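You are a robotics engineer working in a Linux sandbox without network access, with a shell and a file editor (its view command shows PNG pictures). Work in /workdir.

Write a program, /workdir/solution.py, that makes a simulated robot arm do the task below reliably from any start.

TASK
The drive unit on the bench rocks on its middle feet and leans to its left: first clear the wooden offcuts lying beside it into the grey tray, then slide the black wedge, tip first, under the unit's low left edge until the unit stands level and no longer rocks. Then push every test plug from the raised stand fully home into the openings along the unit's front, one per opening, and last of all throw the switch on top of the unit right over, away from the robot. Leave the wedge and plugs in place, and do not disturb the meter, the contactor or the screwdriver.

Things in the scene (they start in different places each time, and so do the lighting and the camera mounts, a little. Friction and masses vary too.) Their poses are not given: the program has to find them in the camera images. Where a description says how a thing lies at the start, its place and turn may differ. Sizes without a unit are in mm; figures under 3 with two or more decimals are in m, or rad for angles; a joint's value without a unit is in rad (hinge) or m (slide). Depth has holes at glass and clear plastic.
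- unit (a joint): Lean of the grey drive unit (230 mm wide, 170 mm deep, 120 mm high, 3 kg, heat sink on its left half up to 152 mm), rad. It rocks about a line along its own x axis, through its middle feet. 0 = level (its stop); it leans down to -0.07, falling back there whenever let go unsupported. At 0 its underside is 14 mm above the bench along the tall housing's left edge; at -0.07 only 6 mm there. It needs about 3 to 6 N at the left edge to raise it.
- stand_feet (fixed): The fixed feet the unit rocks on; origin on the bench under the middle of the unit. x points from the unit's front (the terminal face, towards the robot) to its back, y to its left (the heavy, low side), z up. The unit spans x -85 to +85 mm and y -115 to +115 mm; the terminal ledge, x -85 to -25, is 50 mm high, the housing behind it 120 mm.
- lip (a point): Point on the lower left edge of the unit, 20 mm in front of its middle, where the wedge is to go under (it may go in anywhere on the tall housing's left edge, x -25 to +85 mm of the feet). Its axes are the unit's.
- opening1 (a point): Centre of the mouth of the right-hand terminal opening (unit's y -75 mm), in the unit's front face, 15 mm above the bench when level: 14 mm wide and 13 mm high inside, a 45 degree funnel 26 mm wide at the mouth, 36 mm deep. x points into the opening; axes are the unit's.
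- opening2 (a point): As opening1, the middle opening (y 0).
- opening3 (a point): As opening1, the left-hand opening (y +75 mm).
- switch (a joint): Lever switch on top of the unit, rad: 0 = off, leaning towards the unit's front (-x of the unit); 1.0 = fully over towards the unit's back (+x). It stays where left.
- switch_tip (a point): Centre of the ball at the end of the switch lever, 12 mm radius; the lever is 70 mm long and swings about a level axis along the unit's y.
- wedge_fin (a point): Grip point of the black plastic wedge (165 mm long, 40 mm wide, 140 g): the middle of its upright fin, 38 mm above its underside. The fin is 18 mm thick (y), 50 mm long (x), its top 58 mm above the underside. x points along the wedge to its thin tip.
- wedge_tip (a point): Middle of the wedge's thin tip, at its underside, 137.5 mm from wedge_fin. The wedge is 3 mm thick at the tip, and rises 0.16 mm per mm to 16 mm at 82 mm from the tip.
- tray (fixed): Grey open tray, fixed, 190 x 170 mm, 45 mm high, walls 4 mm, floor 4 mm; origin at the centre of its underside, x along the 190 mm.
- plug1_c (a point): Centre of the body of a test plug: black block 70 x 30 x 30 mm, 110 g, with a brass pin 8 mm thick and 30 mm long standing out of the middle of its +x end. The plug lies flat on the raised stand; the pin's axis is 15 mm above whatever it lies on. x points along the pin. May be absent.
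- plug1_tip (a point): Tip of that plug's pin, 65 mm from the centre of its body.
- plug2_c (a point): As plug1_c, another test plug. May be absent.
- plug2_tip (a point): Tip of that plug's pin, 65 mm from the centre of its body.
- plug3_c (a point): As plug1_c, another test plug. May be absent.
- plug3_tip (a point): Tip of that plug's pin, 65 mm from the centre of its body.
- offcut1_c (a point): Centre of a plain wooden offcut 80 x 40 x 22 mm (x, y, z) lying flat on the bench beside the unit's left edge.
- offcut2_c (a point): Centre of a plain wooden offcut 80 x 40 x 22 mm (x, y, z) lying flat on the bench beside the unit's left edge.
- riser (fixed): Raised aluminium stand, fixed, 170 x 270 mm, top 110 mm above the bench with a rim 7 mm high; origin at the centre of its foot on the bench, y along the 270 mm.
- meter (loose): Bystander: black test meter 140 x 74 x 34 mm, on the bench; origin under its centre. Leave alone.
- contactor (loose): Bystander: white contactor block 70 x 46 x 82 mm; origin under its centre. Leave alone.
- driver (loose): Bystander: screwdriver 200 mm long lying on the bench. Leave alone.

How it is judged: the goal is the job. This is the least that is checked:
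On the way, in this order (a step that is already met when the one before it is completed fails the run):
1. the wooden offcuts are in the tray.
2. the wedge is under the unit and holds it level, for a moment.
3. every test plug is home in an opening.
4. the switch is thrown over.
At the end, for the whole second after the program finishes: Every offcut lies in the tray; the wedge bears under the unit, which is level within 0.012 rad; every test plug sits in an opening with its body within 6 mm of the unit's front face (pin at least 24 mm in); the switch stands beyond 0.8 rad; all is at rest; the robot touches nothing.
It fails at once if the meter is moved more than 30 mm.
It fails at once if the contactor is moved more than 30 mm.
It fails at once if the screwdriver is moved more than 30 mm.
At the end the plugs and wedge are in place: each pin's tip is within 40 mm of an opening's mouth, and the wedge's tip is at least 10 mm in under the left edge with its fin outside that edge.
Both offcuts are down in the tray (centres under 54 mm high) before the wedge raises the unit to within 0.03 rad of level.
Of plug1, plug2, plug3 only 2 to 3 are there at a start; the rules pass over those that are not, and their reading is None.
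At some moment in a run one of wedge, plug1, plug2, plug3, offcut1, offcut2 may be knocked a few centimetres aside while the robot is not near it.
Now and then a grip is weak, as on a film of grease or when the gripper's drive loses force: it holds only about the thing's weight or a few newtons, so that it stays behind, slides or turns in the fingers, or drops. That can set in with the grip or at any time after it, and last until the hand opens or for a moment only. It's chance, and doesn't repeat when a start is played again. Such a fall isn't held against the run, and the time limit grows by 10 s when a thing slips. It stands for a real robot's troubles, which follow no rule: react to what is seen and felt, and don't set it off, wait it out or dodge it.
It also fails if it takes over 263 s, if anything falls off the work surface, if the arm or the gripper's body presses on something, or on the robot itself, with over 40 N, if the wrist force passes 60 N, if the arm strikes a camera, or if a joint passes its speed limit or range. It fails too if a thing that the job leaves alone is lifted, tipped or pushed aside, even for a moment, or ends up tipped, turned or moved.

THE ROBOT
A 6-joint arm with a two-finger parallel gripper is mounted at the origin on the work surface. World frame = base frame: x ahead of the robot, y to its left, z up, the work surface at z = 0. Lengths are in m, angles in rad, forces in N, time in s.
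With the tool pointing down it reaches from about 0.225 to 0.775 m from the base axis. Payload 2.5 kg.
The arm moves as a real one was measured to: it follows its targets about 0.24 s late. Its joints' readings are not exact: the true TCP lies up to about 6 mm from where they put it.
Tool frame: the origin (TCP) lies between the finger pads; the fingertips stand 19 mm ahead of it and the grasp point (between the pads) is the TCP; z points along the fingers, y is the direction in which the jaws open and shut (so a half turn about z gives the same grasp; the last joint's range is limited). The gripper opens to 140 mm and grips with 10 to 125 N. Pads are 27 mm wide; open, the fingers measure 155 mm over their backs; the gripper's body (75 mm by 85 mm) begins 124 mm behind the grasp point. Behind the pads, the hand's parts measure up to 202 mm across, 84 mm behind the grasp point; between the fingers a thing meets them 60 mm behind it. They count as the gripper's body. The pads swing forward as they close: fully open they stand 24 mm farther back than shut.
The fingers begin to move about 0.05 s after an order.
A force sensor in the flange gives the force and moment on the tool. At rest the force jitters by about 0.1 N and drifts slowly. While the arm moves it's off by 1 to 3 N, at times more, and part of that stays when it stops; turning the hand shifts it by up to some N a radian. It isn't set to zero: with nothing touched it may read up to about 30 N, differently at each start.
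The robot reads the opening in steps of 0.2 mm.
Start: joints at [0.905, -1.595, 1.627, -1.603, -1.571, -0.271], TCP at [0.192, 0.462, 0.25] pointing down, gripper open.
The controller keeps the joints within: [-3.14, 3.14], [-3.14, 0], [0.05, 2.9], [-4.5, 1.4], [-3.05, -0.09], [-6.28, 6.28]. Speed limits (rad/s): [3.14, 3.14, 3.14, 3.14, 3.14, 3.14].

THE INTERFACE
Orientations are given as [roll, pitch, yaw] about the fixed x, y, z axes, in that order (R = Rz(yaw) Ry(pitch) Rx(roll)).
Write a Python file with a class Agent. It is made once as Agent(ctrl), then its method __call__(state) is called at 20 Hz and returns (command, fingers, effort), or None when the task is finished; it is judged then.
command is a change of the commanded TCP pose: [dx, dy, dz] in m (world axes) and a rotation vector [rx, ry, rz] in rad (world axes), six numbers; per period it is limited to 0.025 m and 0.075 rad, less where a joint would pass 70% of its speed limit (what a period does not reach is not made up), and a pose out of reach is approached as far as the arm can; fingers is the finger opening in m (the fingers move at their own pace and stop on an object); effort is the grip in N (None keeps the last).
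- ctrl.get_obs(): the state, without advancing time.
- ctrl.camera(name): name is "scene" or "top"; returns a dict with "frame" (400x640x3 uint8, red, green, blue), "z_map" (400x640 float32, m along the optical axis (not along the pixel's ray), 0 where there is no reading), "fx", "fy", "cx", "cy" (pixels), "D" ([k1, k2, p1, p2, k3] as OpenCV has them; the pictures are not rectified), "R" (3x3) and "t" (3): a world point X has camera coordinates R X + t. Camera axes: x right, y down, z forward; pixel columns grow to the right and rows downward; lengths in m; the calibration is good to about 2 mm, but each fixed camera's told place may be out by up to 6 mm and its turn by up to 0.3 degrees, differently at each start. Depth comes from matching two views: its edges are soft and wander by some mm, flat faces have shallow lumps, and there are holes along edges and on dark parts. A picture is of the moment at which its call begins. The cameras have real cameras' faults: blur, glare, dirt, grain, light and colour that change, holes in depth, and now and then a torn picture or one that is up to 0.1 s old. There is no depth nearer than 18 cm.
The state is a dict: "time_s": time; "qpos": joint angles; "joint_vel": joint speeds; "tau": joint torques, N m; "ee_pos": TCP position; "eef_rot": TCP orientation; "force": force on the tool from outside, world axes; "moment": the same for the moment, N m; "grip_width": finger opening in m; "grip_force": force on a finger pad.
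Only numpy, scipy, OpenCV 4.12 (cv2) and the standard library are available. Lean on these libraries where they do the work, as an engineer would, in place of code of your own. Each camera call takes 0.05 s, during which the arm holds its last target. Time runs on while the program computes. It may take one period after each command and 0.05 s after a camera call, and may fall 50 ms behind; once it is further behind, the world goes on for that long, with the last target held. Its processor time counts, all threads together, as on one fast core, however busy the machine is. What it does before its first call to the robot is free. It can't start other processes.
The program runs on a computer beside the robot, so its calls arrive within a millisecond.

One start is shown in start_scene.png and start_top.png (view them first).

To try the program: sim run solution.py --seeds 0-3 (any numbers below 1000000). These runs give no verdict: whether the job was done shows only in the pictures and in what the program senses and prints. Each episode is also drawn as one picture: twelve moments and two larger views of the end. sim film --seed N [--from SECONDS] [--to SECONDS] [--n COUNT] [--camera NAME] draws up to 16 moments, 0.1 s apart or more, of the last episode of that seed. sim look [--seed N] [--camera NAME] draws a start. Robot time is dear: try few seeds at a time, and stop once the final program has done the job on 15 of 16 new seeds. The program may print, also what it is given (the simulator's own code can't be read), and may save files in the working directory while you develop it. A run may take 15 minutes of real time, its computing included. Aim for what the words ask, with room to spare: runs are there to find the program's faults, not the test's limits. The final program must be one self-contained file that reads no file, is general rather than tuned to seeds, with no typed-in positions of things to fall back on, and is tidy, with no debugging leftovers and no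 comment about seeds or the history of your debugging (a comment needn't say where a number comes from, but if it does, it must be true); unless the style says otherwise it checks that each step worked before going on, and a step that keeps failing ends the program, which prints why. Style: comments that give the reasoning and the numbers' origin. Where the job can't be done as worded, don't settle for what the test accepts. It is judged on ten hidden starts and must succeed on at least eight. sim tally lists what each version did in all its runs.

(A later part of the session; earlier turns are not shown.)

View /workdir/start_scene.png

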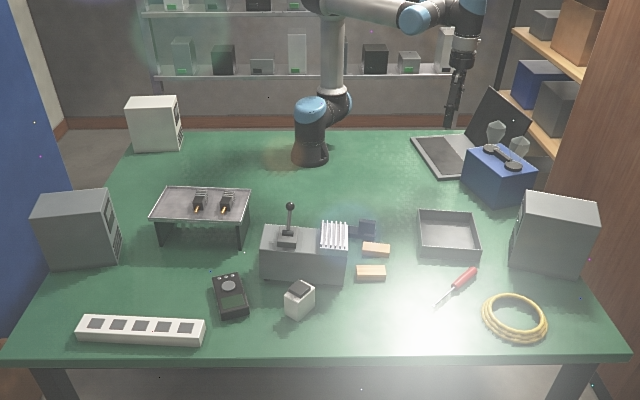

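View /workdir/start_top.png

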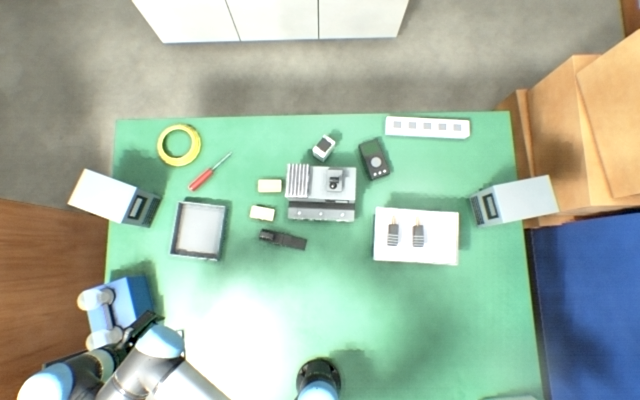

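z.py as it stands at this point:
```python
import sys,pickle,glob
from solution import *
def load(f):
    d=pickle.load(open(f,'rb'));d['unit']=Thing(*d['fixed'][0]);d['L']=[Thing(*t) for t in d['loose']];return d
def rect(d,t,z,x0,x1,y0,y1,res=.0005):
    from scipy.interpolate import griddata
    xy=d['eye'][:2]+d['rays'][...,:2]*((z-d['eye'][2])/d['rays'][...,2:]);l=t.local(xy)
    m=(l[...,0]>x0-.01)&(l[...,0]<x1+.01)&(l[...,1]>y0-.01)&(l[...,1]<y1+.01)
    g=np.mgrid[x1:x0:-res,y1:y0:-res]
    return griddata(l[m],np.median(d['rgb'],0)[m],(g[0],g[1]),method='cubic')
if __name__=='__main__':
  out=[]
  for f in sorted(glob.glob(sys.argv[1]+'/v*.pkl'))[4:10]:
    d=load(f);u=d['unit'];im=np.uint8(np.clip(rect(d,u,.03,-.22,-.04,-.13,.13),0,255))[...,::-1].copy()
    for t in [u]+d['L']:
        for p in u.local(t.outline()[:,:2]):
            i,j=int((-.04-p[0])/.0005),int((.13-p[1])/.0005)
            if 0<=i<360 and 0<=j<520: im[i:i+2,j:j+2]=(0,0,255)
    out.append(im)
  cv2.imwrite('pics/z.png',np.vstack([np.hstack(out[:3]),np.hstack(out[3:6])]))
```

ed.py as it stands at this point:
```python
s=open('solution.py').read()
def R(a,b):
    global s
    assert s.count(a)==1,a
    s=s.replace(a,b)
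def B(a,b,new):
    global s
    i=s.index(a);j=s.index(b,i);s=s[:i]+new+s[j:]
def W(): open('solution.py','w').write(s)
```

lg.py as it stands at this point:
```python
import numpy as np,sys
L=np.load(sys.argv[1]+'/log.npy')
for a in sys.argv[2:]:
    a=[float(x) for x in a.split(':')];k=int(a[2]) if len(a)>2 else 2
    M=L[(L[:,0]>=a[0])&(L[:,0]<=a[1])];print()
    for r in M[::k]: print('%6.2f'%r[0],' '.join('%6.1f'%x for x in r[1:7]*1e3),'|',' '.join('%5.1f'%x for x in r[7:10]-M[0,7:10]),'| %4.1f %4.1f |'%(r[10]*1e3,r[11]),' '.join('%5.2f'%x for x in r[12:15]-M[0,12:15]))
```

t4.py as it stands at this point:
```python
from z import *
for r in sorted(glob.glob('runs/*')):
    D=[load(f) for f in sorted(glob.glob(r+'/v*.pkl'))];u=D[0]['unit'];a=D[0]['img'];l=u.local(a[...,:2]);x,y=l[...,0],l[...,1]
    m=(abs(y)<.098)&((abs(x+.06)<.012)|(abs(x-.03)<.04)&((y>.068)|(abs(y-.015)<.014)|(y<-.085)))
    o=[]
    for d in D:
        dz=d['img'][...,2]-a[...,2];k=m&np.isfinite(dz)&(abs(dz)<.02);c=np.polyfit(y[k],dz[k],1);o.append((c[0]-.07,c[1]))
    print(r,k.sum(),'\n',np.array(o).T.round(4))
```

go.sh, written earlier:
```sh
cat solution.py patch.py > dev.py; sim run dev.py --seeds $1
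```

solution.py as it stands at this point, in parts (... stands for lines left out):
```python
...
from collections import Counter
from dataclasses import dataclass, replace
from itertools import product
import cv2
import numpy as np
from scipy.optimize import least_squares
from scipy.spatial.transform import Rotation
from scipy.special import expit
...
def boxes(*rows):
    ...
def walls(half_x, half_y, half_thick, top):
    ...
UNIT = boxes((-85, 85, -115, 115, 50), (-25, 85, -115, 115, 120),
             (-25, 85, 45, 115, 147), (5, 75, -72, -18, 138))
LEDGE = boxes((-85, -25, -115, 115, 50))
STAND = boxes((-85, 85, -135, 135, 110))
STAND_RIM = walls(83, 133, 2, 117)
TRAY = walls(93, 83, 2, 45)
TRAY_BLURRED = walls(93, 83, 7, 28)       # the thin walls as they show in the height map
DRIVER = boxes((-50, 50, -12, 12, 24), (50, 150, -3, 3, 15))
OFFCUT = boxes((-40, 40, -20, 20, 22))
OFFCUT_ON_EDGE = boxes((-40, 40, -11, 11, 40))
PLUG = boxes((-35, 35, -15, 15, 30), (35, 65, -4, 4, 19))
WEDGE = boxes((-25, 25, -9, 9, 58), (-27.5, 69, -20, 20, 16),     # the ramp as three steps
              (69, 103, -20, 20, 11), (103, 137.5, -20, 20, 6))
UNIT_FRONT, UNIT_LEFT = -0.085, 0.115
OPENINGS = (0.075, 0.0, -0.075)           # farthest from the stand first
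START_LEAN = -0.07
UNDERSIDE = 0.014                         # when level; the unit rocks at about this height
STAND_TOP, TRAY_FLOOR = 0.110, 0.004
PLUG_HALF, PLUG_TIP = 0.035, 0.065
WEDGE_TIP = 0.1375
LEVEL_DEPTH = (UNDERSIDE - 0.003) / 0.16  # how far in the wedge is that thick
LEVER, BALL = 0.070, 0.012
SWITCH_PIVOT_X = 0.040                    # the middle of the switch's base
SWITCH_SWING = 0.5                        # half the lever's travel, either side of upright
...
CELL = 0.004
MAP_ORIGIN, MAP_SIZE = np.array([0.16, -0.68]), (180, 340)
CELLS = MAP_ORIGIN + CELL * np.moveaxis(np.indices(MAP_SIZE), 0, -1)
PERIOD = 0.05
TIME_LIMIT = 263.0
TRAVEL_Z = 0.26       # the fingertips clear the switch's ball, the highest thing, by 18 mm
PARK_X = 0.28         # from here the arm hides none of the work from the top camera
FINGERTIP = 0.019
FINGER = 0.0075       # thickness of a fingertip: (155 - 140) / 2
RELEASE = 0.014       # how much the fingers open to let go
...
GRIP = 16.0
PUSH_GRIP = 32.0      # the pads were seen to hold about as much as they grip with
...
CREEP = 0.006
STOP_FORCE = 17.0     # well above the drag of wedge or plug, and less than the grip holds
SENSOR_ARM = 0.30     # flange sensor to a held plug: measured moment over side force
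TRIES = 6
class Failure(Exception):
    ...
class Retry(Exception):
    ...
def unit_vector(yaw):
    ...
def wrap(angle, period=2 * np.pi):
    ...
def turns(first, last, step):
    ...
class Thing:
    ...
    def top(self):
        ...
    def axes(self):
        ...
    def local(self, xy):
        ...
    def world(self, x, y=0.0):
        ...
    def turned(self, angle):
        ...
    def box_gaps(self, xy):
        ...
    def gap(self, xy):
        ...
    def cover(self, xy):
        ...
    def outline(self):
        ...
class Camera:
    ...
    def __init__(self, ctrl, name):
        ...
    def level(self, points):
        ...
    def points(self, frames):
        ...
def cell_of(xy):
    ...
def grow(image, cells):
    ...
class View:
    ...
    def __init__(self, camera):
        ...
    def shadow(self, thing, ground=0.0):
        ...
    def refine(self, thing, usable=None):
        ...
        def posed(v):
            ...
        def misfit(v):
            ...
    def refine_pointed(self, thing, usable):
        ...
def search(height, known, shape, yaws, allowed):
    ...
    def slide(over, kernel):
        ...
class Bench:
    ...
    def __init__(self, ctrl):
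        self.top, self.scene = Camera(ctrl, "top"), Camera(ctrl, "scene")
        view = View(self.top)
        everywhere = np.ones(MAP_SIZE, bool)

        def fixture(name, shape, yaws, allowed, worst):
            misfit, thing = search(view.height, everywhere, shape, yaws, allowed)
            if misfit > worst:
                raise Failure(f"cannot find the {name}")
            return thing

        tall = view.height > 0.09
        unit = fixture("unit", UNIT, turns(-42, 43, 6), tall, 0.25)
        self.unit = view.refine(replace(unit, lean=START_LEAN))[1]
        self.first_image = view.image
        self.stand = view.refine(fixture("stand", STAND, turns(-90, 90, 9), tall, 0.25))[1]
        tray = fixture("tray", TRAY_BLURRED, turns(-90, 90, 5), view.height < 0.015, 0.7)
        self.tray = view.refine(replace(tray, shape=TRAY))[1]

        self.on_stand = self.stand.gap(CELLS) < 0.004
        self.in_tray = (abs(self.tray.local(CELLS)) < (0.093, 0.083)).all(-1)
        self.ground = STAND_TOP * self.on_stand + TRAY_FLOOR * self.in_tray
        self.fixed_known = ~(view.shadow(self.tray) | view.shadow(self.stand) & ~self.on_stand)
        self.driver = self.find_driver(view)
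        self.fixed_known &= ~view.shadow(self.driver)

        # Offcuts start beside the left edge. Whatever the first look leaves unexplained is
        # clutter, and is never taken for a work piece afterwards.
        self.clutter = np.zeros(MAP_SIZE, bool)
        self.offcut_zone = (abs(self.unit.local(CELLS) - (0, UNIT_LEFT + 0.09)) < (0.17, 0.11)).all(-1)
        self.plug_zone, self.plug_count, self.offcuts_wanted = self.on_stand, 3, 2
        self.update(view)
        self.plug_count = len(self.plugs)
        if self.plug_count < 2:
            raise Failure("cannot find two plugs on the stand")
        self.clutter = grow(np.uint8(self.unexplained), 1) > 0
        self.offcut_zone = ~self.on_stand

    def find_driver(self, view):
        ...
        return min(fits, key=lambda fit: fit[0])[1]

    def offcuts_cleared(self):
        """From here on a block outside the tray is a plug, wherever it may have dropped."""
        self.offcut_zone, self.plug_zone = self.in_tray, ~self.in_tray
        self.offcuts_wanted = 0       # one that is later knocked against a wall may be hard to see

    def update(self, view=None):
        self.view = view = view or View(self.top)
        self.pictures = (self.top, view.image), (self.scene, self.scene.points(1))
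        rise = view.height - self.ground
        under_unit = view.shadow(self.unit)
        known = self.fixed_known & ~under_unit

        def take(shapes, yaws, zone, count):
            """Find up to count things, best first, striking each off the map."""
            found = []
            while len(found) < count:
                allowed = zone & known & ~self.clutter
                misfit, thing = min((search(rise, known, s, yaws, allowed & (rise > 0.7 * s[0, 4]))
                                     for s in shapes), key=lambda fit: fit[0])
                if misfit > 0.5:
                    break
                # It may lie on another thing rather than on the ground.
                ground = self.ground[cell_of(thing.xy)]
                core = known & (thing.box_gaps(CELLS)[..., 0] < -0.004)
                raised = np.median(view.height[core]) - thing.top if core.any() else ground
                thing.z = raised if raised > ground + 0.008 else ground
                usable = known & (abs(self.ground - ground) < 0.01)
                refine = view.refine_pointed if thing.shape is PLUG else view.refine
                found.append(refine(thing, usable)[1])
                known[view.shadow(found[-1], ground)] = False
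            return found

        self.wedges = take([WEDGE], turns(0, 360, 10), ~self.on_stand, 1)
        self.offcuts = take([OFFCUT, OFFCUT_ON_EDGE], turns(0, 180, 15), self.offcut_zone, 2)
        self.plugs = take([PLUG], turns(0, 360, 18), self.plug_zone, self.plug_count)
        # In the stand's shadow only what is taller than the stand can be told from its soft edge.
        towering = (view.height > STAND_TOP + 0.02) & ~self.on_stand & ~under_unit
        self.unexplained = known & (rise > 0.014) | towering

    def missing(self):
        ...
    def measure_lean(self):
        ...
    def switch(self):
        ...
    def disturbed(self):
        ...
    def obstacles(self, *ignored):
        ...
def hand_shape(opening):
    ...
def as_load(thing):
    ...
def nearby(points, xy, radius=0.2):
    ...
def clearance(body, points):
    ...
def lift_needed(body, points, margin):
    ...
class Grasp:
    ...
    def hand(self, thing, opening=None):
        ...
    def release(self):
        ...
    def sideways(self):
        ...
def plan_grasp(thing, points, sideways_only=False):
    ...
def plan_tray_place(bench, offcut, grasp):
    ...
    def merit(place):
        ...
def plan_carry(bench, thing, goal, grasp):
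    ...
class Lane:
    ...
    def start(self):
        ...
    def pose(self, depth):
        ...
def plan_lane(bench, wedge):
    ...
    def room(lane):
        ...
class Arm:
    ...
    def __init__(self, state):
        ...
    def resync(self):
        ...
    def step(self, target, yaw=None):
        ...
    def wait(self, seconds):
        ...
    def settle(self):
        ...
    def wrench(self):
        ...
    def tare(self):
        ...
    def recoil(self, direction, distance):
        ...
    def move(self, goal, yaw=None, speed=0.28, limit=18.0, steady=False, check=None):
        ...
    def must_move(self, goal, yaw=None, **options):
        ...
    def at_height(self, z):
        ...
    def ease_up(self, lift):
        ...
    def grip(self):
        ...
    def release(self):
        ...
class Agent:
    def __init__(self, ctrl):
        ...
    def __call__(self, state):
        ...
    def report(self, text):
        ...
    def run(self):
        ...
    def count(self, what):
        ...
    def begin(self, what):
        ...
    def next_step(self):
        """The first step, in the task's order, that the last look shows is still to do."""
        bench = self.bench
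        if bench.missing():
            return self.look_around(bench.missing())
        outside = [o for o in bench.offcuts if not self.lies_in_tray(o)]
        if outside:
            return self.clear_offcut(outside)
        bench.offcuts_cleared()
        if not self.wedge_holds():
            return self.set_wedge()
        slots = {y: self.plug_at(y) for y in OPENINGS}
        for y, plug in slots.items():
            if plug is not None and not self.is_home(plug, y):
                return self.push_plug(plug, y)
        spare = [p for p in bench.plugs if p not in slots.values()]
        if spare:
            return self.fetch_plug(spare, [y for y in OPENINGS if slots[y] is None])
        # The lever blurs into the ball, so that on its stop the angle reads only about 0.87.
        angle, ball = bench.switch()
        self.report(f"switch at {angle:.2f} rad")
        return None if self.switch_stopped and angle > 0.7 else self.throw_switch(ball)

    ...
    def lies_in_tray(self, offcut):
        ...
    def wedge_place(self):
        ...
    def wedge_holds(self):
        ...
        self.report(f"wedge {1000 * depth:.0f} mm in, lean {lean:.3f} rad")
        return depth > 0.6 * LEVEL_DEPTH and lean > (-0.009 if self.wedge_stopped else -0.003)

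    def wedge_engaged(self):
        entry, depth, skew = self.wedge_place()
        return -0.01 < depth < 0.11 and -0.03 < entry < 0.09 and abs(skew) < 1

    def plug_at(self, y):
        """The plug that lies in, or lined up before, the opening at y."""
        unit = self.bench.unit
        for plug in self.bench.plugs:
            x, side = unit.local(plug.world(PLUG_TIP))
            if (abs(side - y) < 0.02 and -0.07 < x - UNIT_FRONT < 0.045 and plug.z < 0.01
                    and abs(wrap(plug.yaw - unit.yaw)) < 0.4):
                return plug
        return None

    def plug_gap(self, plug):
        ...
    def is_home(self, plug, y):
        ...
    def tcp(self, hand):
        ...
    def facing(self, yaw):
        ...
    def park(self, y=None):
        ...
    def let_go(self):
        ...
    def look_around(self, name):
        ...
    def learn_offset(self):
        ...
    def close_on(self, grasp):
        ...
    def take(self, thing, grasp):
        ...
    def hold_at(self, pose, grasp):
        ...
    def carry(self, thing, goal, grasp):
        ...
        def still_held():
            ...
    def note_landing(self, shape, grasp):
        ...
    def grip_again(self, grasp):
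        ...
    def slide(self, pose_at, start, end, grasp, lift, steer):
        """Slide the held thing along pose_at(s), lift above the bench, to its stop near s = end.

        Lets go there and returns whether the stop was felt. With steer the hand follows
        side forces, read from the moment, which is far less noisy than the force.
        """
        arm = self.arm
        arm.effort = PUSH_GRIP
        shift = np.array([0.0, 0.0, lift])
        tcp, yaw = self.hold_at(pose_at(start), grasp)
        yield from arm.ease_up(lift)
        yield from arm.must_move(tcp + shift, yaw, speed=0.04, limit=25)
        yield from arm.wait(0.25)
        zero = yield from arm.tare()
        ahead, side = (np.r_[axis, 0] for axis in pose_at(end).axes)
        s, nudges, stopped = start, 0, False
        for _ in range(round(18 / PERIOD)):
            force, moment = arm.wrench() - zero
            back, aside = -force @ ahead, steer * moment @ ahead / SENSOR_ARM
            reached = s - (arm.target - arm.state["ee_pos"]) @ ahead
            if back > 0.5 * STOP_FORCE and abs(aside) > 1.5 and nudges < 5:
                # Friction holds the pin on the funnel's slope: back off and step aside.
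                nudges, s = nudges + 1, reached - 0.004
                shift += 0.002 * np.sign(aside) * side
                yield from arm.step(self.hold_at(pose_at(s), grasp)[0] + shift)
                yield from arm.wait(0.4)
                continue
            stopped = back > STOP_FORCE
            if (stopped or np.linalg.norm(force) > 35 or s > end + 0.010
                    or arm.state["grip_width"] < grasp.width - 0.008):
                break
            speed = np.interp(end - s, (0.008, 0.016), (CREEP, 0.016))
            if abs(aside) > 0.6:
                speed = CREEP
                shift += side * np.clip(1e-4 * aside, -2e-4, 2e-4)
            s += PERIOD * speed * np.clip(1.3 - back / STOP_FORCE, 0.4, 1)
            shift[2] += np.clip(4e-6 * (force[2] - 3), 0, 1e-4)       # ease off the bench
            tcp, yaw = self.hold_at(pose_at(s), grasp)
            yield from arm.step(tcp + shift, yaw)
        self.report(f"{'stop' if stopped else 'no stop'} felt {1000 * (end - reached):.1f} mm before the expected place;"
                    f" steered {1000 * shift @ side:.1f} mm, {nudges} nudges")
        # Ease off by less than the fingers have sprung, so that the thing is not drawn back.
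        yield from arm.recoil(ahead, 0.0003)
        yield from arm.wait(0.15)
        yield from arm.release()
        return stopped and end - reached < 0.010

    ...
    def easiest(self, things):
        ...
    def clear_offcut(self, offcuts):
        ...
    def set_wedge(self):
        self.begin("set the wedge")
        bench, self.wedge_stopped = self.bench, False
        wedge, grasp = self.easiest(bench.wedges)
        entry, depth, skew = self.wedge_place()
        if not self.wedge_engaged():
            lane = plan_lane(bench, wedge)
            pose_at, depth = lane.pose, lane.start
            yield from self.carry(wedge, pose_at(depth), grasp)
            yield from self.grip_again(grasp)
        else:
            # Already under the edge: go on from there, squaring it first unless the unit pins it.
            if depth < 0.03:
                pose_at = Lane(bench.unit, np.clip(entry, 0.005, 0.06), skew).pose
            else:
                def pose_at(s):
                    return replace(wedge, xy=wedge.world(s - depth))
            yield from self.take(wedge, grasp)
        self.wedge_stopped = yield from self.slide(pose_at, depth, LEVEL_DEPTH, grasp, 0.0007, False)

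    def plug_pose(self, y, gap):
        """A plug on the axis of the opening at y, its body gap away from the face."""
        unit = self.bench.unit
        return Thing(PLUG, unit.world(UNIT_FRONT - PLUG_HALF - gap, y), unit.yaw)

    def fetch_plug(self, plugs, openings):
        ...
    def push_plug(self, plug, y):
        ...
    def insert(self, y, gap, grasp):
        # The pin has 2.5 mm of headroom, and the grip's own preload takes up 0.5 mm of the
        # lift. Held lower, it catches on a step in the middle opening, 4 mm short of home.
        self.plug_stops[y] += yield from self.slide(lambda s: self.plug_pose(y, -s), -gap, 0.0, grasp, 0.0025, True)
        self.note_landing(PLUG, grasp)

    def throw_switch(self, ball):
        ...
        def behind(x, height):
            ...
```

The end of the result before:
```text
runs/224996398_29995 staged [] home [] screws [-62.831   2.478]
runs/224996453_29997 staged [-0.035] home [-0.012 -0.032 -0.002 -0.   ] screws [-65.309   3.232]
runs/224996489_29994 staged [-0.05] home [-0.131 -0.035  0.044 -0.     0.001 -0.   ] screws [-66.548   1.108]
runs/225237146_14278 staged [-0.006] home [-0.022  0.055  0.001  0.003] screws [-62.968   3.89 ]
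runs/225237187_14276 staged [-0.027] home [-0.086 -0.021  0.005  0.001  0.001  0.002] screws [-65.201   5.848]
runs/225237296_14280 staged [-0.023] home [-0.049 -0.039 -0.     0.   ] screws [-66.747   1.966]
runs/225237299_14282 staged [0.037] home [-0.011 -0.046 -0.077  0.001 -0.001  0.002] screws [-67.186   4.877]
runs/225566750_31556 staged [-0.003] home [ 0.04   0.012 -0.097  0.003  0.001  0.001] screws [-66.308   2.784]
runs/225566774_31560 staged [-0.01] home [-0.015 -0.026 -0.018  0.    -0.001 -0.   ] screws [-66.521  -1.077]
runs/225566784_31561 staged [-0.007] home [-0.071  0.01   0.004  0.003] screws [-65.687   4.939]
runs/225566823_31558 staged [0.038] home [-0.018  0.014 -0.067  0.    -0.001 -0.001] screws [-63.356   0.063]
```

```bash
cd /workdir; cat > t8.py <<'E'
from z import *
np.set_printoptions(precision=1,suppress=True,linewidth=200)
A=[]
def screws(d,u):
    img=np.median(d['rgb'],0).mean(-1);l=u.local(d['eye'][:2]+d['rays'][...,:2]*((.051-d['eye'][2])/d['rays'][...,2:]));th=img-cv2.medianBlur(img.astype('f4'),5);sc=[]
    for y in OPENINGS:
        m=np.hypot(l[...,0]+.066,l[...,1]-y)<.012;w=np.where(m,th,0);w=np.clip(w-.2*w.max(),0,.3*w.max());sc.append((l*w[...,None]).sum((0,1))/w.sum()-[0,y])
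    return np.mean(sc,0)*1e3
for r in sorted(glob.glob('runs/*')):
    D=[load(f) for f in sorted(glob.glob(r+'/v*.pkl'))];d=[d for d in D if d['unit'].lean>-.02][0]
    v=View.__new__(View);v.eye=d['eye'];p=np.float64(d['img'].reshape(-1,3));v.points=p[np.isfinite(p[:,2])]
    u=D[0]['unit'];u1=v.refine(replace(u,lean=0))[1]
    u2=v.refine(replace(u,lean=0),u.local(CELLS)[...,0]<-.035)[1]
    A.append(np.r_[screws(d,u),screws(d,u1),screws(d,u2)]);print(r,u.xy*1e3,A[-1])
print(np.mean(A,0),np.std(A,0))
E
python3 t8.py
```

```text
runs/224752221_24970 [571.6 -45.1] [-65.4   2.9 -65.3   2.  -65.1   0.4]
runs/224996398_29995 [562.3 -74.1] [-63.3   3.  -63.4   1.  -62.6   3.3]
runs/224996453_29997 [640.8 -42.7] [-65.1   4.3 -65.4   2.2 -64.2   2.8]
runs/224996489_29994 [658.3  14.5] [-66.1   2.6 -66.    1.4 -65.9   1. ]
runs/225237146_14278 [562.4 -74.4] [-63.3   3.5 -63.3   1.5 -63.    4.3]
runs/225237187_14276 [640.7 -43.4] [-64.6   4.9 -64.8   1.9 -63.6   2.7]
runs/225237296_14280 [608.3  18.8] [-66.8   2.  -66.4  -0.3 -66.4  -0.9]
runs/225237299_14282 [596.5  33.3] [-67.1   4.8 -66.9   2.4 -66.9   1.4]
runs/225566750_31556 [585.5 -31.6] [-65.9   2.7 -66.    1.2 -66.2   0.8]
runs/225566774_31560 [565.1 -14.4] [-66.3  -0.9 -66.1  -1.1 -66.3  -0.5]
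runs/225566784_31561 [598.2   3.5] [-65.    3.9 -65.6   2.4 -65.2   2. ]
runs/225566823_31558 [630.   32.8] [-63.3   0.  -63.1   0.7 -63.4   0.7]
[-65.2   2.8 -65.2   1.3 -64.9   1.5] [1.3 1.7 1.2 1.1 1.4 1.5]
```

```bash
cd /workdir; python3 - <<'E'
from ed import *
R('''    def update(self, view=None):''','''    def unit_levelled(self):
        """Fit the unit once more, before plugs crowd it: upright it is placed twice as well."""
        if not self.refitted:
            self.unit, self.refitted = self.view.refine(self.unit)[1], True

    def update(self, view=None):''')
R("self.first_image = view.image","self.first_image, self.refitted = view.image, False")
R('''            return self.set_wedge()
''','''            return self.draw_wedge_out() if self.wedge_astray() else self.set_wedge()
        bench.unit_levelled()
''')
R('''    def plug_at(self''','''    def wedge_astray(self):
        """Knocked under the unit at a place or an angle from which pushing on would not serve."""
        _, depth, skew = self.wedge_place()
        under = self.bench.unit.gap(self.bench.wedges[0].world(WEDGE_TIP)) < 0
        return under and (not self.wedge_engaged() or depth > 0.03 and abs(skew) > 0.5)

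    def plug_at(self''')
R('''    def plug_pose(self''','''    def draw_wedge_out(self):
        self.begin("draw the wedge out")
        bench = self.bench
        wedge, grasp = self.easiest(bench.wedges)
        points = bench.obstacles(wedge, bench.unit)
        out = wedge
        while bench.unit.gap(out.world(WEDGE_TIP)) < 0.03 and clearance(as_load(out), points) > 0.012:
            out = replace(out, xy=out.world(-0.004))
        yield from self.take(wedge, grasp)
        yield from self.arm.ease_up(WEDGE_LIFT)
        yield from self.arm.must_move(self.arm.target + np.r_[out.xy - wedge.xy, 0], speed=0.03)
        yield from self.arm.settle()
        yield from self.arm.release()

    def plug_pose(self''')
R("grasp, 0.0007, False)","grasp, WEDGE_LIFT, False)")
R('''        # The pin has 2.5 mm of headroom, and the grip's own preload takes up 0.5 mm of the
        # lift. Held lower, it catches on a step in the middle opening, 4 mm short of home.
        self.plug_stops[y] += yield from self.slide(lambda s: self.plug_pose(y, -s), -gap, 0.0, grasp, 0.0025, True)
''','''        stopped = yield from self.slide(lambda s: self.plug_pose(y, -s), -gap, 0.0, grasp, PLUG_LIFT, True)
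        self.plug_stops[y] += stopped
''')
R("TRIES = 6","""# Lifts off the bench while sliding; undoing the grip's preload takes about 0.5 mm of each.
WEDGE_LIFT = 0.0007   # its 3 mm tip must pass under the 6 mm edge
PLUG_LIFT = 0.0025    # the pin has 2.5 mm of headroom; lower, it catches in the middle opening
TRIES = 6""")
R("return stopped and end - reached < 0.010","return stopped")
W()
E
sh go.sh 10-13 | grep -v "offset\|from the face"
```

```text
seed 10: ran (150.38 s, 7.83 s of it while the program computed)
  peaks (forces smoothed over 0.04 s; joint_speed as a share of its limit): {'wrist_N': 21.12, 'joint_speed': 0.4}
  printed:
    runs/225830465_22468
       2.0 s  put an offcut in the tray
      19.9 s  put an offcut in the tray
      35.4 s  set the wedge
      44.5 s  trying again: the thing slipped out
      47.6 s  set the wedge
      69.6 s  stop felt 4.0 mm before the expected place; steered 0.0 mm, 0 nudges
      73.8 s  wedge 69 mm in, lean -0.003 rad
      73.8 s  fetch a plug for the opening at y 75
      93.1 s  wedge 68 mm in, lean -0.004 rad
      93.1 s  push home the plug at y 75
     107.8 s  stop felt -1.4 mm before the expected place; steered -0.1 mm, 0 nudges
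     111.4 s  wedge 68 mm in, lean -0.004 rad
     111.4 s  fetch a plug for the opening at y 0
     132.8 s  stop felt 1.8 mm before the expected place; steered -0.2 mm, 0 nudges
     136.4 s  wedge 68 mm in, lean 0.000 rad
     136.4 s  switch at -0.04 rad
     136.4 s  throw the switch
     145.1 s  stop felt 6.3 mm before the expected place
     148.1 s  wedge 68 mm in, lean -0.001 rad
     148.1 s  switch at 0.89 rad
     148.1 s  done: offcuts in the tray, unit level, plugs home, switch over
seed 11: ran (196.87 s, 10.12 s of it while the program computed)
  peaks (forces smoothed over 0.04 s; joint_speed as a share of its limit): {'wrist_N': 20.63, 'joint_speed': 0.39}
  printed:
    runs/225830532_22470
       2.0 s  put an offcut in the tray
      20.4 s  put an offcut in the tray
      24.7 s  trying again: something was moved
      27.5 s  put an offcut in the tray
      42.6 s  set the wedge
      63.2 s  stop felt -0.4 mm before the expected place; steered 0.0 mm, 0 nudges
      67.2 s  wedge 68 mm in, lean -0.005 rad
      67.2 s  fetch a plug for the opening at y 75
      86.6 s  wedge 68 mm in, lean -0.005 rad
      86.6 s  push home the plug at y 75
     101.9 s  no stop felt -8.3 mm before the expected place; steered 0.0 mm, 0 nudges
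     105.3 s  wedge 68 mm in, lean -0.002 rad
     105.3 s  push home the plug at y 75
     117.4 s  no stop felt -8.6 mm before the expected place; steered 0.0 mm, 0 nudges
     120.8 s  wedge 68 mm in, lean -0.001 rad
     120.8 s  push home the plug at y 75
     131.2 s  stop felt 2.1 mm before the expected place; steered 0.0 mm, 0 nudges
     134.6 s  wedge 68 mm in, lean -0.002 rad
     134.6 s  fetch a plug for the opening at y 0
     155.2 s  stop felt -1.4 mm before the expected place; steered -0.1 mm, 0 nudges
     158.6 s  wedge 68 mm in, lean -0.004 rad
     158.6 s  fetch a plug for the opening at y -75
     179.0 s  stop felt -0.0 mm before the expected place; steered 0.0 mm, 0 nudges
     182.4 s  wedge 69 mm in, lean -0.003 rad
     182.4 s  switch at 0.08 rad
     182.4 s  throw the switch
     191.7 s  stop felt 1.2 mm before the expected place
     194.4 s  wedge 68 mm in, lean -0.000 rad
     194.4 s  switch at 0.93 rad
     194.4 s  done: offcuts in the tray, unit level, plugs home, switch over
seed 12: ran (150.55 s, 7.65 s of it while the program computed)
  peaks (forces smoothed over 0.04 s; joint_speed as a share of its limit): {'wrist_N': 29.89, 'joint_speed': 0.34}
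  printed:
    runs/225830407_22472
       2.0 s  put an offcut in the tray
      19.8 s  put an offcut in the tray
      35.6 s  set the wedge
      58.7 s  stop felt -2.4 mm before the expected place; steered 0.0 mm, 0 nudges
      62.8 s  wedge 69 mm in, lean -0.004 rad
      62.8 s  fetch a plug for the opening at y 75
      81.9 s  wedge 69 mm in, lean -0.002 rad
      81.9 s  push home the plug at y 75
      96.2 s  stop felt -0.1 mm before the expected place; steered -0.2 mm, 0 nudges
      99.8 s  wedge 69 mm in, lean -0.002 rad
      99.8 s  fetch a plug for the opening at y 0
     115.2 s  trying again: the hand met something on its way
     118.3 s  wedge 68 mm in, lean -0.000 rad
     118.3 s  push home the plug at y 0
     132.8 s  stop felt -1.7 mm before the expected place; steered -0.5 mm, 0 nudges
     136.3 s  wedge 69 mm in, lean -0.002 rad
     136.3 s  switch at -0.02 rad
     136.3 s  throw the switch
     145.3 s  stop felt 3.0 mm before the expected place
     148.2 s  wedge 69 mm in, lean -0.002 rad
     148.2 s  switch at 0.89 rad
     148.2 s  done: offcuts in the tray, unit level, plugs home, switch over
seed 13: ran (177.9 s, 10.1 s of it while the program computed)
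  peaks (forces smoothed over 0.04 s; joint_speed as a share of its limit): {'wrist_N': 20.55, 'joint_speed': 0.4}
  printed:
    runs/225830536_22474
       2.0 s  put an offcut in the tray
      20.1 s  put an offcut in the tray
      36.0 s  set the wedge
      47.4 s  trying again: the hand met something on its way
      51.2 s  set the wedge
      72.5 s  stop felt -0.9 mm before the expected place; steered 0.0 mm, 0 nudges
      76.6 s  wedge 66 mm in, lean -0.006 rad
      76.6 s  fetch a plug for the opening at y 75
      97.1 s  wedge 67 mm in, lean -0.008 rad
      97.1 s  push home the plug at y 75
     111.5 s  stop felt 0.4 mm before the expected place; steered 0.0 mm, 0 nudges
     115.1 s  wedge 67 mm in, lean -0.007 rad
     115.1 s  fetch a plug for the opening at y 0
     136.6 s  stop felt -0.1 mm before the expected place; steered 0.0 mm, 0 nudges
     140.1 s  wedge 66 mm in, lean -0.006 rad
     140.1 s  fetch a plug for the opening at y -75
     159.9 s  stop felt -2.4 mm before the expected place; steered 0.0 mm, 0 nudges
     163.5 s  wedge 66 mm in, lean -0.005 rad
     163.5 s  switch at 0.08 rad
     163.5 s  throw the switch
     172.6 s  stop felt 3.0 mm before the expected place
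     175.5 s  wedge 66 mm in, lean -0.007 rad
     175.5 s  switch at 0.91 rad
     175.5 s  done: offcuts in the tray, unit level, plugs home, switch over
seed 10 drawn, picture: /workdir/pics/film_53_10.png
seed 11 drawn, picture: /workdir/pics/film_53_11.png
seed 12 drawn, picture: /workdir/pics/film_53_12.png
seed 13 drawn, picture: /workdir/pics/film_53_13.png
4 run
```

```bash
cd /workdir; python3 lg.py runs/225830532_22470 96:102:6 112.5:117.5:6; python3 lg.py runs/225830407_22472 109.5:115.5:6;  python3 lg.py runs/225830536_22474 43:47.8:5 70.5:73.3:3; python3 lg.py runs/225830465_22468 42.6:44.7:3; python3 t4.py | tail -24 | cut -c1-150
```

```text

 96.03  418.1   30.9   32.0  416.4   31.1   31.9 |   0.0   0.0   0.0 | 28.9 24.5 |  0.00  0.00  0.00
 96.33  422.9   30.3   32.0  418.6   30.9   31.9 |  -0.2  -0.0   0.3 | 28.9 24.5 | -0.01 -0.00  0.00
 96.62  427.7   29.8   32.0  423.0   30.3   31.9 |  -1.1   0.1   0.3 | 28.9 24.5 | -0.01 -0.01 -0.00
 96.92  432.4   29.2   32.0  427.8   29.8   31.9 |  -0.1   0.1   0.4 | 28.9 24.5 | -0.01 -0.01 -0.01
 97.22  437.2   28.7   32.0  432.5   29.2   31.9 |  -0.6  -0.3   0.4 | 28.9 24.5 | -0.01 -0.01 -0.00
 97.53  442.0   28.1   32.0  437.3   28.7   31.9 |  -1.3  -0.8  -0.4 | 28.9 24.5 | -0.00 -0.00 -0.01
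 97.83  446.7   27.6   32.0  442.1   28.1   31.9 |  -0.6  -0.3  -0.1 | 28.9 24.5 | -0.00 -0.01 -0.00
 98.12  451.5   27.0   32.0  446.8   27.6   31.9 |  -1.4  -0.3   0.1 | 28.9 24.5 | -0.01 -0.00  0.00
 98.42  455.2   26.6   32.0  451.5   27.0   31.9 |  -0.7   0.0  -0.2 | 28.9 24.5 | -0.01 -0.00  0.00
 98.72  457.8   26.3   32.0  455.1   26.6   31.9 |  -0.9  -0.3   0.2 | 28.9 24.5 | -0.01 -0.01 -0.01
 99.03  459.6   26.1   32.0  457.7   26.3   31.9 |  -1.5  -0.5   0.8 | 28.9 24.5 | -0.00 -0.01 -0.01
 99.33  461.4   25.9   32.0  459.6   26.1   31.9 |  -0.8  -0.7  -0.1 | 28.9 24.5 |  0.00  0.00 -0.01
 99.62  463.2   25.7   32.0  461.4   25.9   31.9 |  -1.1  -0.5   0.6 | 28.9 24.5 | -0.00 -0.01 -0.00
 99.92  465.0   25.5   32.0  463.2   25.7   31.9 |  -0.8   0.0   0.1 | 28.9 24.5 | -0.00 -0.00  0.00
100.22  466.8   25.2   32.0  465.0   25.5   31.9 |  -1.7  -0.3  -0.2 | 28.9 24.5 | -0.01 -0.00 -0.00
100.53  468.6   25.0   32.0  466.5   25.3   31.8 |  -2.9  -0.4   0.9 | 28.9 24.4 |  0.07  0.65  0.02
100.83  470.4   24.8   32.0  468.3   25.1   31.8 |  -2.3   0.3   1.1 | 28.9 24.2 |  0.08  0.64  0.02
101.12  472.2   24.6   32.0  470.1   24.9   31.8 |  -3.1   0.5   0.2 | 28.9 23.9 |  0.07  0.63  0.03
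101.42  473.9   24.4   32.0  471.9   24.7   31.8 |  -3.4   0.0   0.1 | 28.9 23.7 |  0.07  0.63  0.02
101.72  475.7   24.2   32.0  473.7   24.5   31.8 |  -2.9   0.2   1.1 | 28.9 23.6 |  0.06  0.69  0.02

112.53  463.0   25.8   36.1  463.0   25.8   37.8 |   0.0   0.0   0.0 | 61.9  0.0 |  0.00  0.00  0.00
112.83  463.0   25.8   34.3  463.0   25.8   36.0 |   0.2   0.6   0.7 | 61.9  0.0 |  0.00 -0.00 -0.01
113.13  463.0   25.8   32.5  463.0   25.8   34.2 |   1.2   0.8  -1.3 | 61.9  0.0 | -0.00  0.02 -0.01
113.43  463.0   25.8   30.7  463.0   25.8   32.4 |   0.1   1.4  -0.8 | 61.9  0.0 | -0.00  0.00  0.00
113.73  463.0   25.8   29.5  463.0   25.8   30.6 |   1.0   0.6  -0.9 | 61.9  0.0 | -0.00  0.01 -0.00
114.03  463.0   25.8   29.5  463.0   25.8   29.6 |   1.2   0.9  -1.0 | 39.7  0.0 | -0.01  0.01 -0.00
114.33  463.0   25.8   32.0  463.0   25.8   29.7 |   0.7   0.7  -2.4 | 29.2 15.4 |  0.02  0.03 -0.01
114.63  462.9   25.4   32.0  462.9   25.8   31.6 |   1.2   0.8  -1.2 | 29.8  6.7 | -0.00  0.01 -0.00
114.93  462.9   25.4   32.0  462.9   25.5   31.9 |   1.0   0.8  -1.4 | 29.8  6.7 | -0.00  0.02  0.00
115.23  463.8   25.3   32.0  462.9   25.4   31.9 |   0.6   0.8  -0.3 | 29.8  6.7 |  0.00  0.07 -0.00
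115.53  465.6   25.1   32.0  463.9   25.3   31.9 |  -0.1   1.1  -0.2 | 29.8  6.7 |  0.03  0.20  0.00
115.83  467.4   24.9   32.0  465.6   25.1   31.9 |  -0.1   1.0  -0.4 | 29.8  6.7 |  0.01  0.21 -0.00
116.13  469.2   24.6   32.0  467.4   24.9   32.0 |  -0.2   1.8  -0.3 | 29.8  6.7 | -0.01  0.21  0.01
116.43  471.0   24.4   32.0  469.2   24.6   32.0 |  -0.4   0.3  -0.6 | 29.8  6.7 | -0.02  0.22  0.00
116.73  472.8   24.2   32.0  471.0   24.4   32.0 |   0.5   0.7  -0.3 | 29.8  6.7 | -0.05  0.21 -0.01
117.03  474.6   24.0   32.0  472.7   24.2   31.9 |  -0.3   1.1  -1.3 | 29.8  6.7 | -0.07  0.22  0.01
117.33  476.4   23.8   32.0  474.5   24.0   31.9 |  -0.4   0.8  -1.1 | 29.8  6.7 | -0.10  0.23  0.01

109.50  564.1 -405.5  139.5  564.1 -405.5  139.7 |   0.0   0.0   0.0 | 52.1  0.0 |  0.00  0.00  0.00
109.80  564.1 -405.5  141.5  564.1 -405.5  139.7 |  -0.2   0.3   1.0 | 29.2 19.2 |  0.06  0.04  0.01
110.10  564.1 -405.5  151.5  564.1 -405.5  141.1 |   0.3  -0.9  -0.5 | 29.8  6.0 |  0.01 -0.01 -0.02
110.40  557.3 -396.7  161.5  564.1 -405.5  153.5 |  -0.4  -0.1  -2.1 | 28.6 23.3 | -0.08 -0.03  0.02
110.70  518.4 -347.0  161.5  551.7 -389.6  160.6 |   0.3  -1.4  -1.3 | 28.6 23.3 | -0.01 -0.07  0.00
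111.00  478.2 -295.4  161.5  516.4 -344.2  162.1 |   0.2  -1.6  -0.7 | 28.6 23.3 |  0.04  0.02 -0.02
111.30  437.9 -243.9  161.5  476.6 -293.1  162.3 |   0.2  -1.6  -1.4 | 28.6 23.3 |  0.04 -0.01  0.00
111.60  397.7 -192.4  161.5  436.3 -241.5  162.4 |   0.3  -1.2  -1.0 | 28.6 23.3 |  0.05  0.00 -0.00
111.90  379.2 -167.1  161.5  397.4 -191.6  162.4 |  -0.3   0.7  -1.5 | 28.6 23.3 |  0.12  0.09  0.00
112.20  396.4 -120.4  161.5  383.6 -163.8  161.7 |  -0.6  -1.3  -0.6 | 28.6 23.3 | -0.10  0.06  0.03
112.50  418.2  -61.0  161.5  398.7 -116.7  161.5 |  -0.9  -0.7  -2.2 | 28.6 23.3 | -0.01  0.01  0.03
112.80  440.1   -1.5  161.5  420.1  -58.7  161.5 |   0.1   0.2  -0.1 | 28.6 23.3 |  0.03 -0.00  0.06
113.10  457.2   45.1  161.5  441.8    0.4  161.5 |  -0.2   0.4  -0.9 | 28.6 23.3 |  0.03  0.02  0.08
113.40  457.6   46.2  161.5  455.3   39.3  161.4 |   1.6   0.8  -1.8 | 28.6 23.3 |  0.10  0.03  0.07
113.70  457.6   46.2  161.5  457.3   45.6  161.4 |   0.4   0.3  -0.7 | 28.6 23.3 |  0.03  0.01  0.11
114.00  457.6   46.2  124.2  457.7   46.2  157.8 |   0.5  -0.5  -0.1 | 28.6 23.3 |  0.03  0.02  0.11
114.30  457.6   46.2   68.2  458.2   46.1  119.5 |   2.0   0.5  -1.2 | 28.6 23.3 | -0.04  0.07  0.09
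114.60  457.6   46.2   46.8  458.0   46.2   68.8 |   0.0  -0.0  -2.0 | 28.6 23.3 |  0.01  0.01  0.11
114.90  457.6   46.2   38.1  457.6   46.2   47.7 |   1.4  -0.1  -0.8 | 28.6 23.3 |  0.03  0.03  0.10
115.20  457.5   46.3   44.8  458.2   46.3   39.4 |  -9.1   3.5  29.4 | 28.7 26.7 |  0.74  3.17  0.13
115.50  457.5   46.3   44.8  457.5   46.3   43.6 |   0.6   0.5  -0.5 | 30.6  0.0 | -0.00  0.04  0.10

 43.03  462.0  159.0   58.3  462.0  159.0   66.5 |   0.0   0.0   0.0 | 50.1  0.0 |  0.00  0.00  0.00
 43.28  462.0  159.0   48.8  462.0  159.0   59.3 |   0.0   1.2   0.1 | 50.1  0.0 | -0.00 -0.00 -0.00
 43.53  462.0  159.0   42.0  462.0  159.0   50.2 |   0.0   0.5  -0.3 | 50.1  0.0 |  0.01 -0.00 -0.02
 43.78  462.0  159.0   42.0  461.9  159.0   43.5 |   0.1  -0.1  -0.1 | 50.1  0.0 | -0.01 -0.00 -0.01
 44.03  462.0  159.0   42.0  462.0  159.0   42.2 |  -0.1  -0.1  -1.2 | 40.1  0.0 |  0.02 -0.01 -0.01
 44.28  462.0  159.0   44.0  462.1  159.0   42.2 |   0.2  -0.4   1.5 | 17.5 16.3 | -0.04 -0.13  0.00
 44.53  462.0  159.0   45.0  462.0  159.0   43.1 |   0.0  -0.1  -1.6 | 17.7  8.4 | -0.00 -0.04  0.01
 44.78  462.0  160.2   57.0  461.9  159.0   46.7 |  -0.5   0.7  -1.5 | 17.7  7.6 | -0.01 -0.05 -0.01
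 45.03  463.9  197.0   57.0  462.2  162.5   54.9 |   0.0  -1.2  -2.6 | 17.2 20.4 | -0.07  0.01 -0.01
 45.28  465.7  233.8   57.0  464.1  192.9   56.7 |   0.4  -0.5  -1.7 | 17.2 20.4 |  0.01 -0.01 -0.01
 45.53  484.9  234.0   57.0  465.9  225.3   56.9 |   0.6  -0.6  -2.3 | 17.2 20.4 |  0.18  0.04 -0.00
 45.78  537.3  231.3   57.0  485.2  232.7   57.2 |  -1.3   0.1  -1.6 | 17.2 20.4 |  0.06  0.09 -0.02
 46.03  589.8  228.7   57.0  530.8  231.8   57.4 |  -1.2  -0.3  -2.6 | 17.2 20.4 |  0.05 -0.00  0.01
 46.28  642.3  226.1   57.0  582.4  229.4   57.5 |  -0.7  -1.0  -1.4 | 17.2 20.4 |  0.04 -0.02  0.00
 46.53  661.4  225.2   57.0  632.8  226.8   57.4 |   0.6  -0.1  -1.8 | 17.2 20.4 |  0.03 -0.16  0.03
 46.78  661.4  225.2   57.0  656.5  225.4   56.9 |   1.0  -1.2  -1.8 | 17.2 20.4 |  0.04 -0.10  0.05
 47.03  661.4  225.2   57.0  660.6  225.2   56.8 |   0.4  -0.8  -1.6 | 17.2 20.4 |  0.02 -0.04  0.06
 47.28  661.4  225.2   51.7  661.2  225.2   56.6 |  -0.7  -0.6  -2.3 | 17.2 20.4 |  0.04 -0.02  0.03
 47.53  661.3  225.2   59.5  661.7  225.3   55.5 |   0.5  -0.7  -0.7 | 17.2 20.6 |  0.00 -0.33  0.07
 47.78  661.3  225.2   59.5  661.3  225.2   58.5 |  -0.3  -1.8  -0.1 | 19.3  0.0 | -0.00 -0.02  0.04

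 70.50  657.1  139.1   42.7  657.1  141.4   42.7 |   0.0   0.0   0.0 | 17.0 36.3 |  0.00  0.00  0.00
 70.65  657.0  138.2   42.7  657.1  140.5   42.7 |  -0.3  -0.4  -0.5 | 17.0 36.3 | -0.00 -0.00  0.01
 70.80  657.0  137.3   42.7  657.0  139.5   42.6 |  -0.1   0.1  -0.7 | 17.0 36.3 | -0.00 -0.00  0.00
 70.95  657.0  136.4   42.7  657.0  138.6   42.7 |  -0.1   0.1  -0.4 | 17.0 36.3 | -0.02  0.00 -0.01
 71.10  656.9  135.5   42.7  656.9  137.7   42.6 |  -0.3   0.1  -0.5 | 17.0 36.3 | -0.01  0.00  0.01
 71.25  656.9  134.6   42.7  656.9  136.8   42.6 |  -0.6   0.2  -1.1 | 17.0 36.3 | -0.02 -0.00 -0.00
 71.40  656.8  133.7   42.7  656.8  135.9   42.6 |  -0.8   0.1  -1.1 | 17.0 36.3 | -0.02  0.00 -0.01
 71.55  656.8  132.8   42.7  656.8  135.0   42.6 |   0.0   0.4  -1.0 | 17.0 36.3 | -0.04  0.01 -0.00
 71.70  656.7  131.9   42.7  656.7  134.1   42.6 |  -0.2   0.1  -0.9 | 17.0 36.3 | -0.06  0.00  0.00
 71.85  656.7  131.0   42.7  656.7  133.2   42.6 |  -1.0   0.1  -0.4 | 17.0 36.3 | -0.08  0.00 -0.02
 72.00  656.6  130.1   42.7  656.6  132.6   42.6 |  -1.0   2.7  -0.2 | 17.0 36.3 |  0.75 -0.07 -0.03
 72.15  656.6  129.4   42.7  656.6  132.2   42.6 |  -0.3   6.5   0.2 | 17.0 36.2 |  1.77 -0.16 -0.04
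 72.30  656.6  128.8   42.7  656.5  131.9   42.7 |  -0.2  10.2   0.0 | 17.0 36.2 |  2.87 -0.27 -0.07
 72.45  656.6  128.5   42.7  656.4  131.7   42.7 |  -0.2  13.5  -0.4 | 17.0 36.1 |  3.70 -0.31 -0.08
 72.60  656.4  131.9   42.7  656.4  131.7   42.7 |   0.2  14.0  -0.6 | 17.0 36.1 |  3.89 -0.42 -0.10
 72.75  656.4  131.9   42.7  656.4  132.1   42.6 |   0.3   5.1  -1.7 | 17.0 36.1 |  1.22 -0.47 -0.01
 72.90  656.4  131.9   42.7  656.4  132.2   42.5 |   0.7   0.9  -2.8 | 17.5 12.3 |  0.10 -0.60  0.07
 73.05  656.4  131.9   42.7  656.4  131.9   42.6 |  -0.1  -3.4   0.2 | 19.1  0.0 | -1.08  0.15  0.02
 73.20  656.4  131.9   42.7  656.4  131.9   42.7 |  -1.0  -3.3   0.1 | 25.8  0.0 | -1.07  0.15  0.01

 42.63  482.0  193.1   52.6  482.0  193.1   62.6 |   0.0   0.0   0.0 | 50.1  0.0 |  0.00  0.00  0.00
 42.78  482.0  193.1   47.0  482.0  193.1   57.5 |   0.7  -1.9   0.2 | 50.1  0.0 |  0.03  0.02 -0.03
 42.93  482.0  193.1   42.0  482.0  193.1   52.0 |   0.1  -0.3   1.0 | 50.1  0.0 |  0.00 -0.01 -0.02
 43.08  482.0  193.1   42.0  482.0  193.1   46.6 |   0.2  -0.4   0.2 | 50.1  0.0 |  0.00  0.00 -0.01
 43.23  482.0  193.1   42.0  481.9  193.1   43.5 |   0.6  -0.8  -0.9 | 50.1  0.0 |  0.03  0.03 -0.02
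 43.38  482.0  193.1   42.0  481.9  193.1   42.5 |   0.6  -0.8  -0.4 | 50.1  0.0 |  0.02  0.01  0.00
 43.53  482.0  193.1   42.0  481.9  193.1   42.1 |   0.6  -1.0  -0.3 | 27.7  0.0 |  0.02  0.01 -0.02
 43.68  482.0  193.1   42.0  482.0  193.1   42.1 |  -0.6  -1.1   1.4 | 17.5 16.9 | -0.03  0.22 -0.04
 43.83  482.0  193.1   44.0  481.9  193.1   42.1 |   0.4  -1.1  -1.3 | 17.5 16.6 |  0.01 -0.06 -0.02
 43.98  482.0  193.1   45.2  481.8  193.1   43.0 |   0.3  -0.8  -2.2 | 17.5 16.3 | -0.01  0.00 -0.02
 44.13  482.0  193.1   62.7  481.8  193.1   44.0 |   0.3  -0.6  -1.7 | 17.5 15.9 |  0.01 -0.05 -0.00
 44.28  482.0  193.1   91.5  481.7  193.1   50.9 |  -0.5  -0.4  -3.1 | 17.4 15.5 |  0.03 -0.02  0.01
 44.43  482.0  193.1  102.0  482.1  193.1   69.9 |  -0.7  -1.8  -1.7 | 17.0 15.5 |  0.03  0.08 -0.03
 44.58  482.1  194.3  102.0  482.5  193.3   88.9 |   0.5  -0.2   0.5 |  0.2  0.0 |  0.00  0.01 -0.01
  -0.001 ]
 [ 0.      0.0001  0.0002  0.0001 -0.0003 -0.0002 -0.0003 -0.0002 -0.0003
  -0.0004]]
runs/225566823_31558 908 
 [[-0.07   -0.0711 -0.0713 -0.07   -0.0015 -0.0033 -0.0048 -0.0014 -0.0021
  -0.0039 -0.0009 -0.001 ]
 [ 0.     -0.0001  0.0001 -0.0001 -0.0003 -0.0002 -0.0003 -0.0003 -0.0003
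  -0.0003 -0.0002 -0.0004]]
runs/225830407_22472 892 
 [[-0.07   -0.0709 -0.0745 -0.004  -0.0023 -0.0023 -0.0005 -0.0025 -0.0024]
 [ 0.     -0.0002 -0.0001 -0.0004 -0.0002 -0.0003 -0.0005 -0.0003 -0.0003]]
runs/225830465_22468 864 
 [[-0.07   -0.0735 -0.0702 -0.07   -0.0027 -0.0038 -0.0042  0.0006 -0.0009]
 [ 0.     -0.0002 -0.     -0.0003 -0.0006 -0.0004 -0.0006 -0.0006 -0.0005]]
runs/225830532_22470 886 
 [[-0.07   -0.0709 -0.0718 -0.0693 -0.0045 -0.0044 -0.0016 -0.0014 -0.0018
  -0.0035 -0.0031  0.0002]
 [ 0.      0.     -0.0002 -0.0001 -0.0002 -0.0002 -0.0003 -0.0003 -0.0004
  -0.0004 -0.0004 -0.0002]]
runs/225830536_22474 878 
 [[-0.07   -0.0731 -0.0713 -0.0739 -0.0062 -0.0077 -0.0068 -0.0066 -0.0048
  -0.0071]
 [ 0.      0.      0.      0.0001 -0.0003 -0.0003 -0.0002 -0.0002 -0.
   0.    ]]
```

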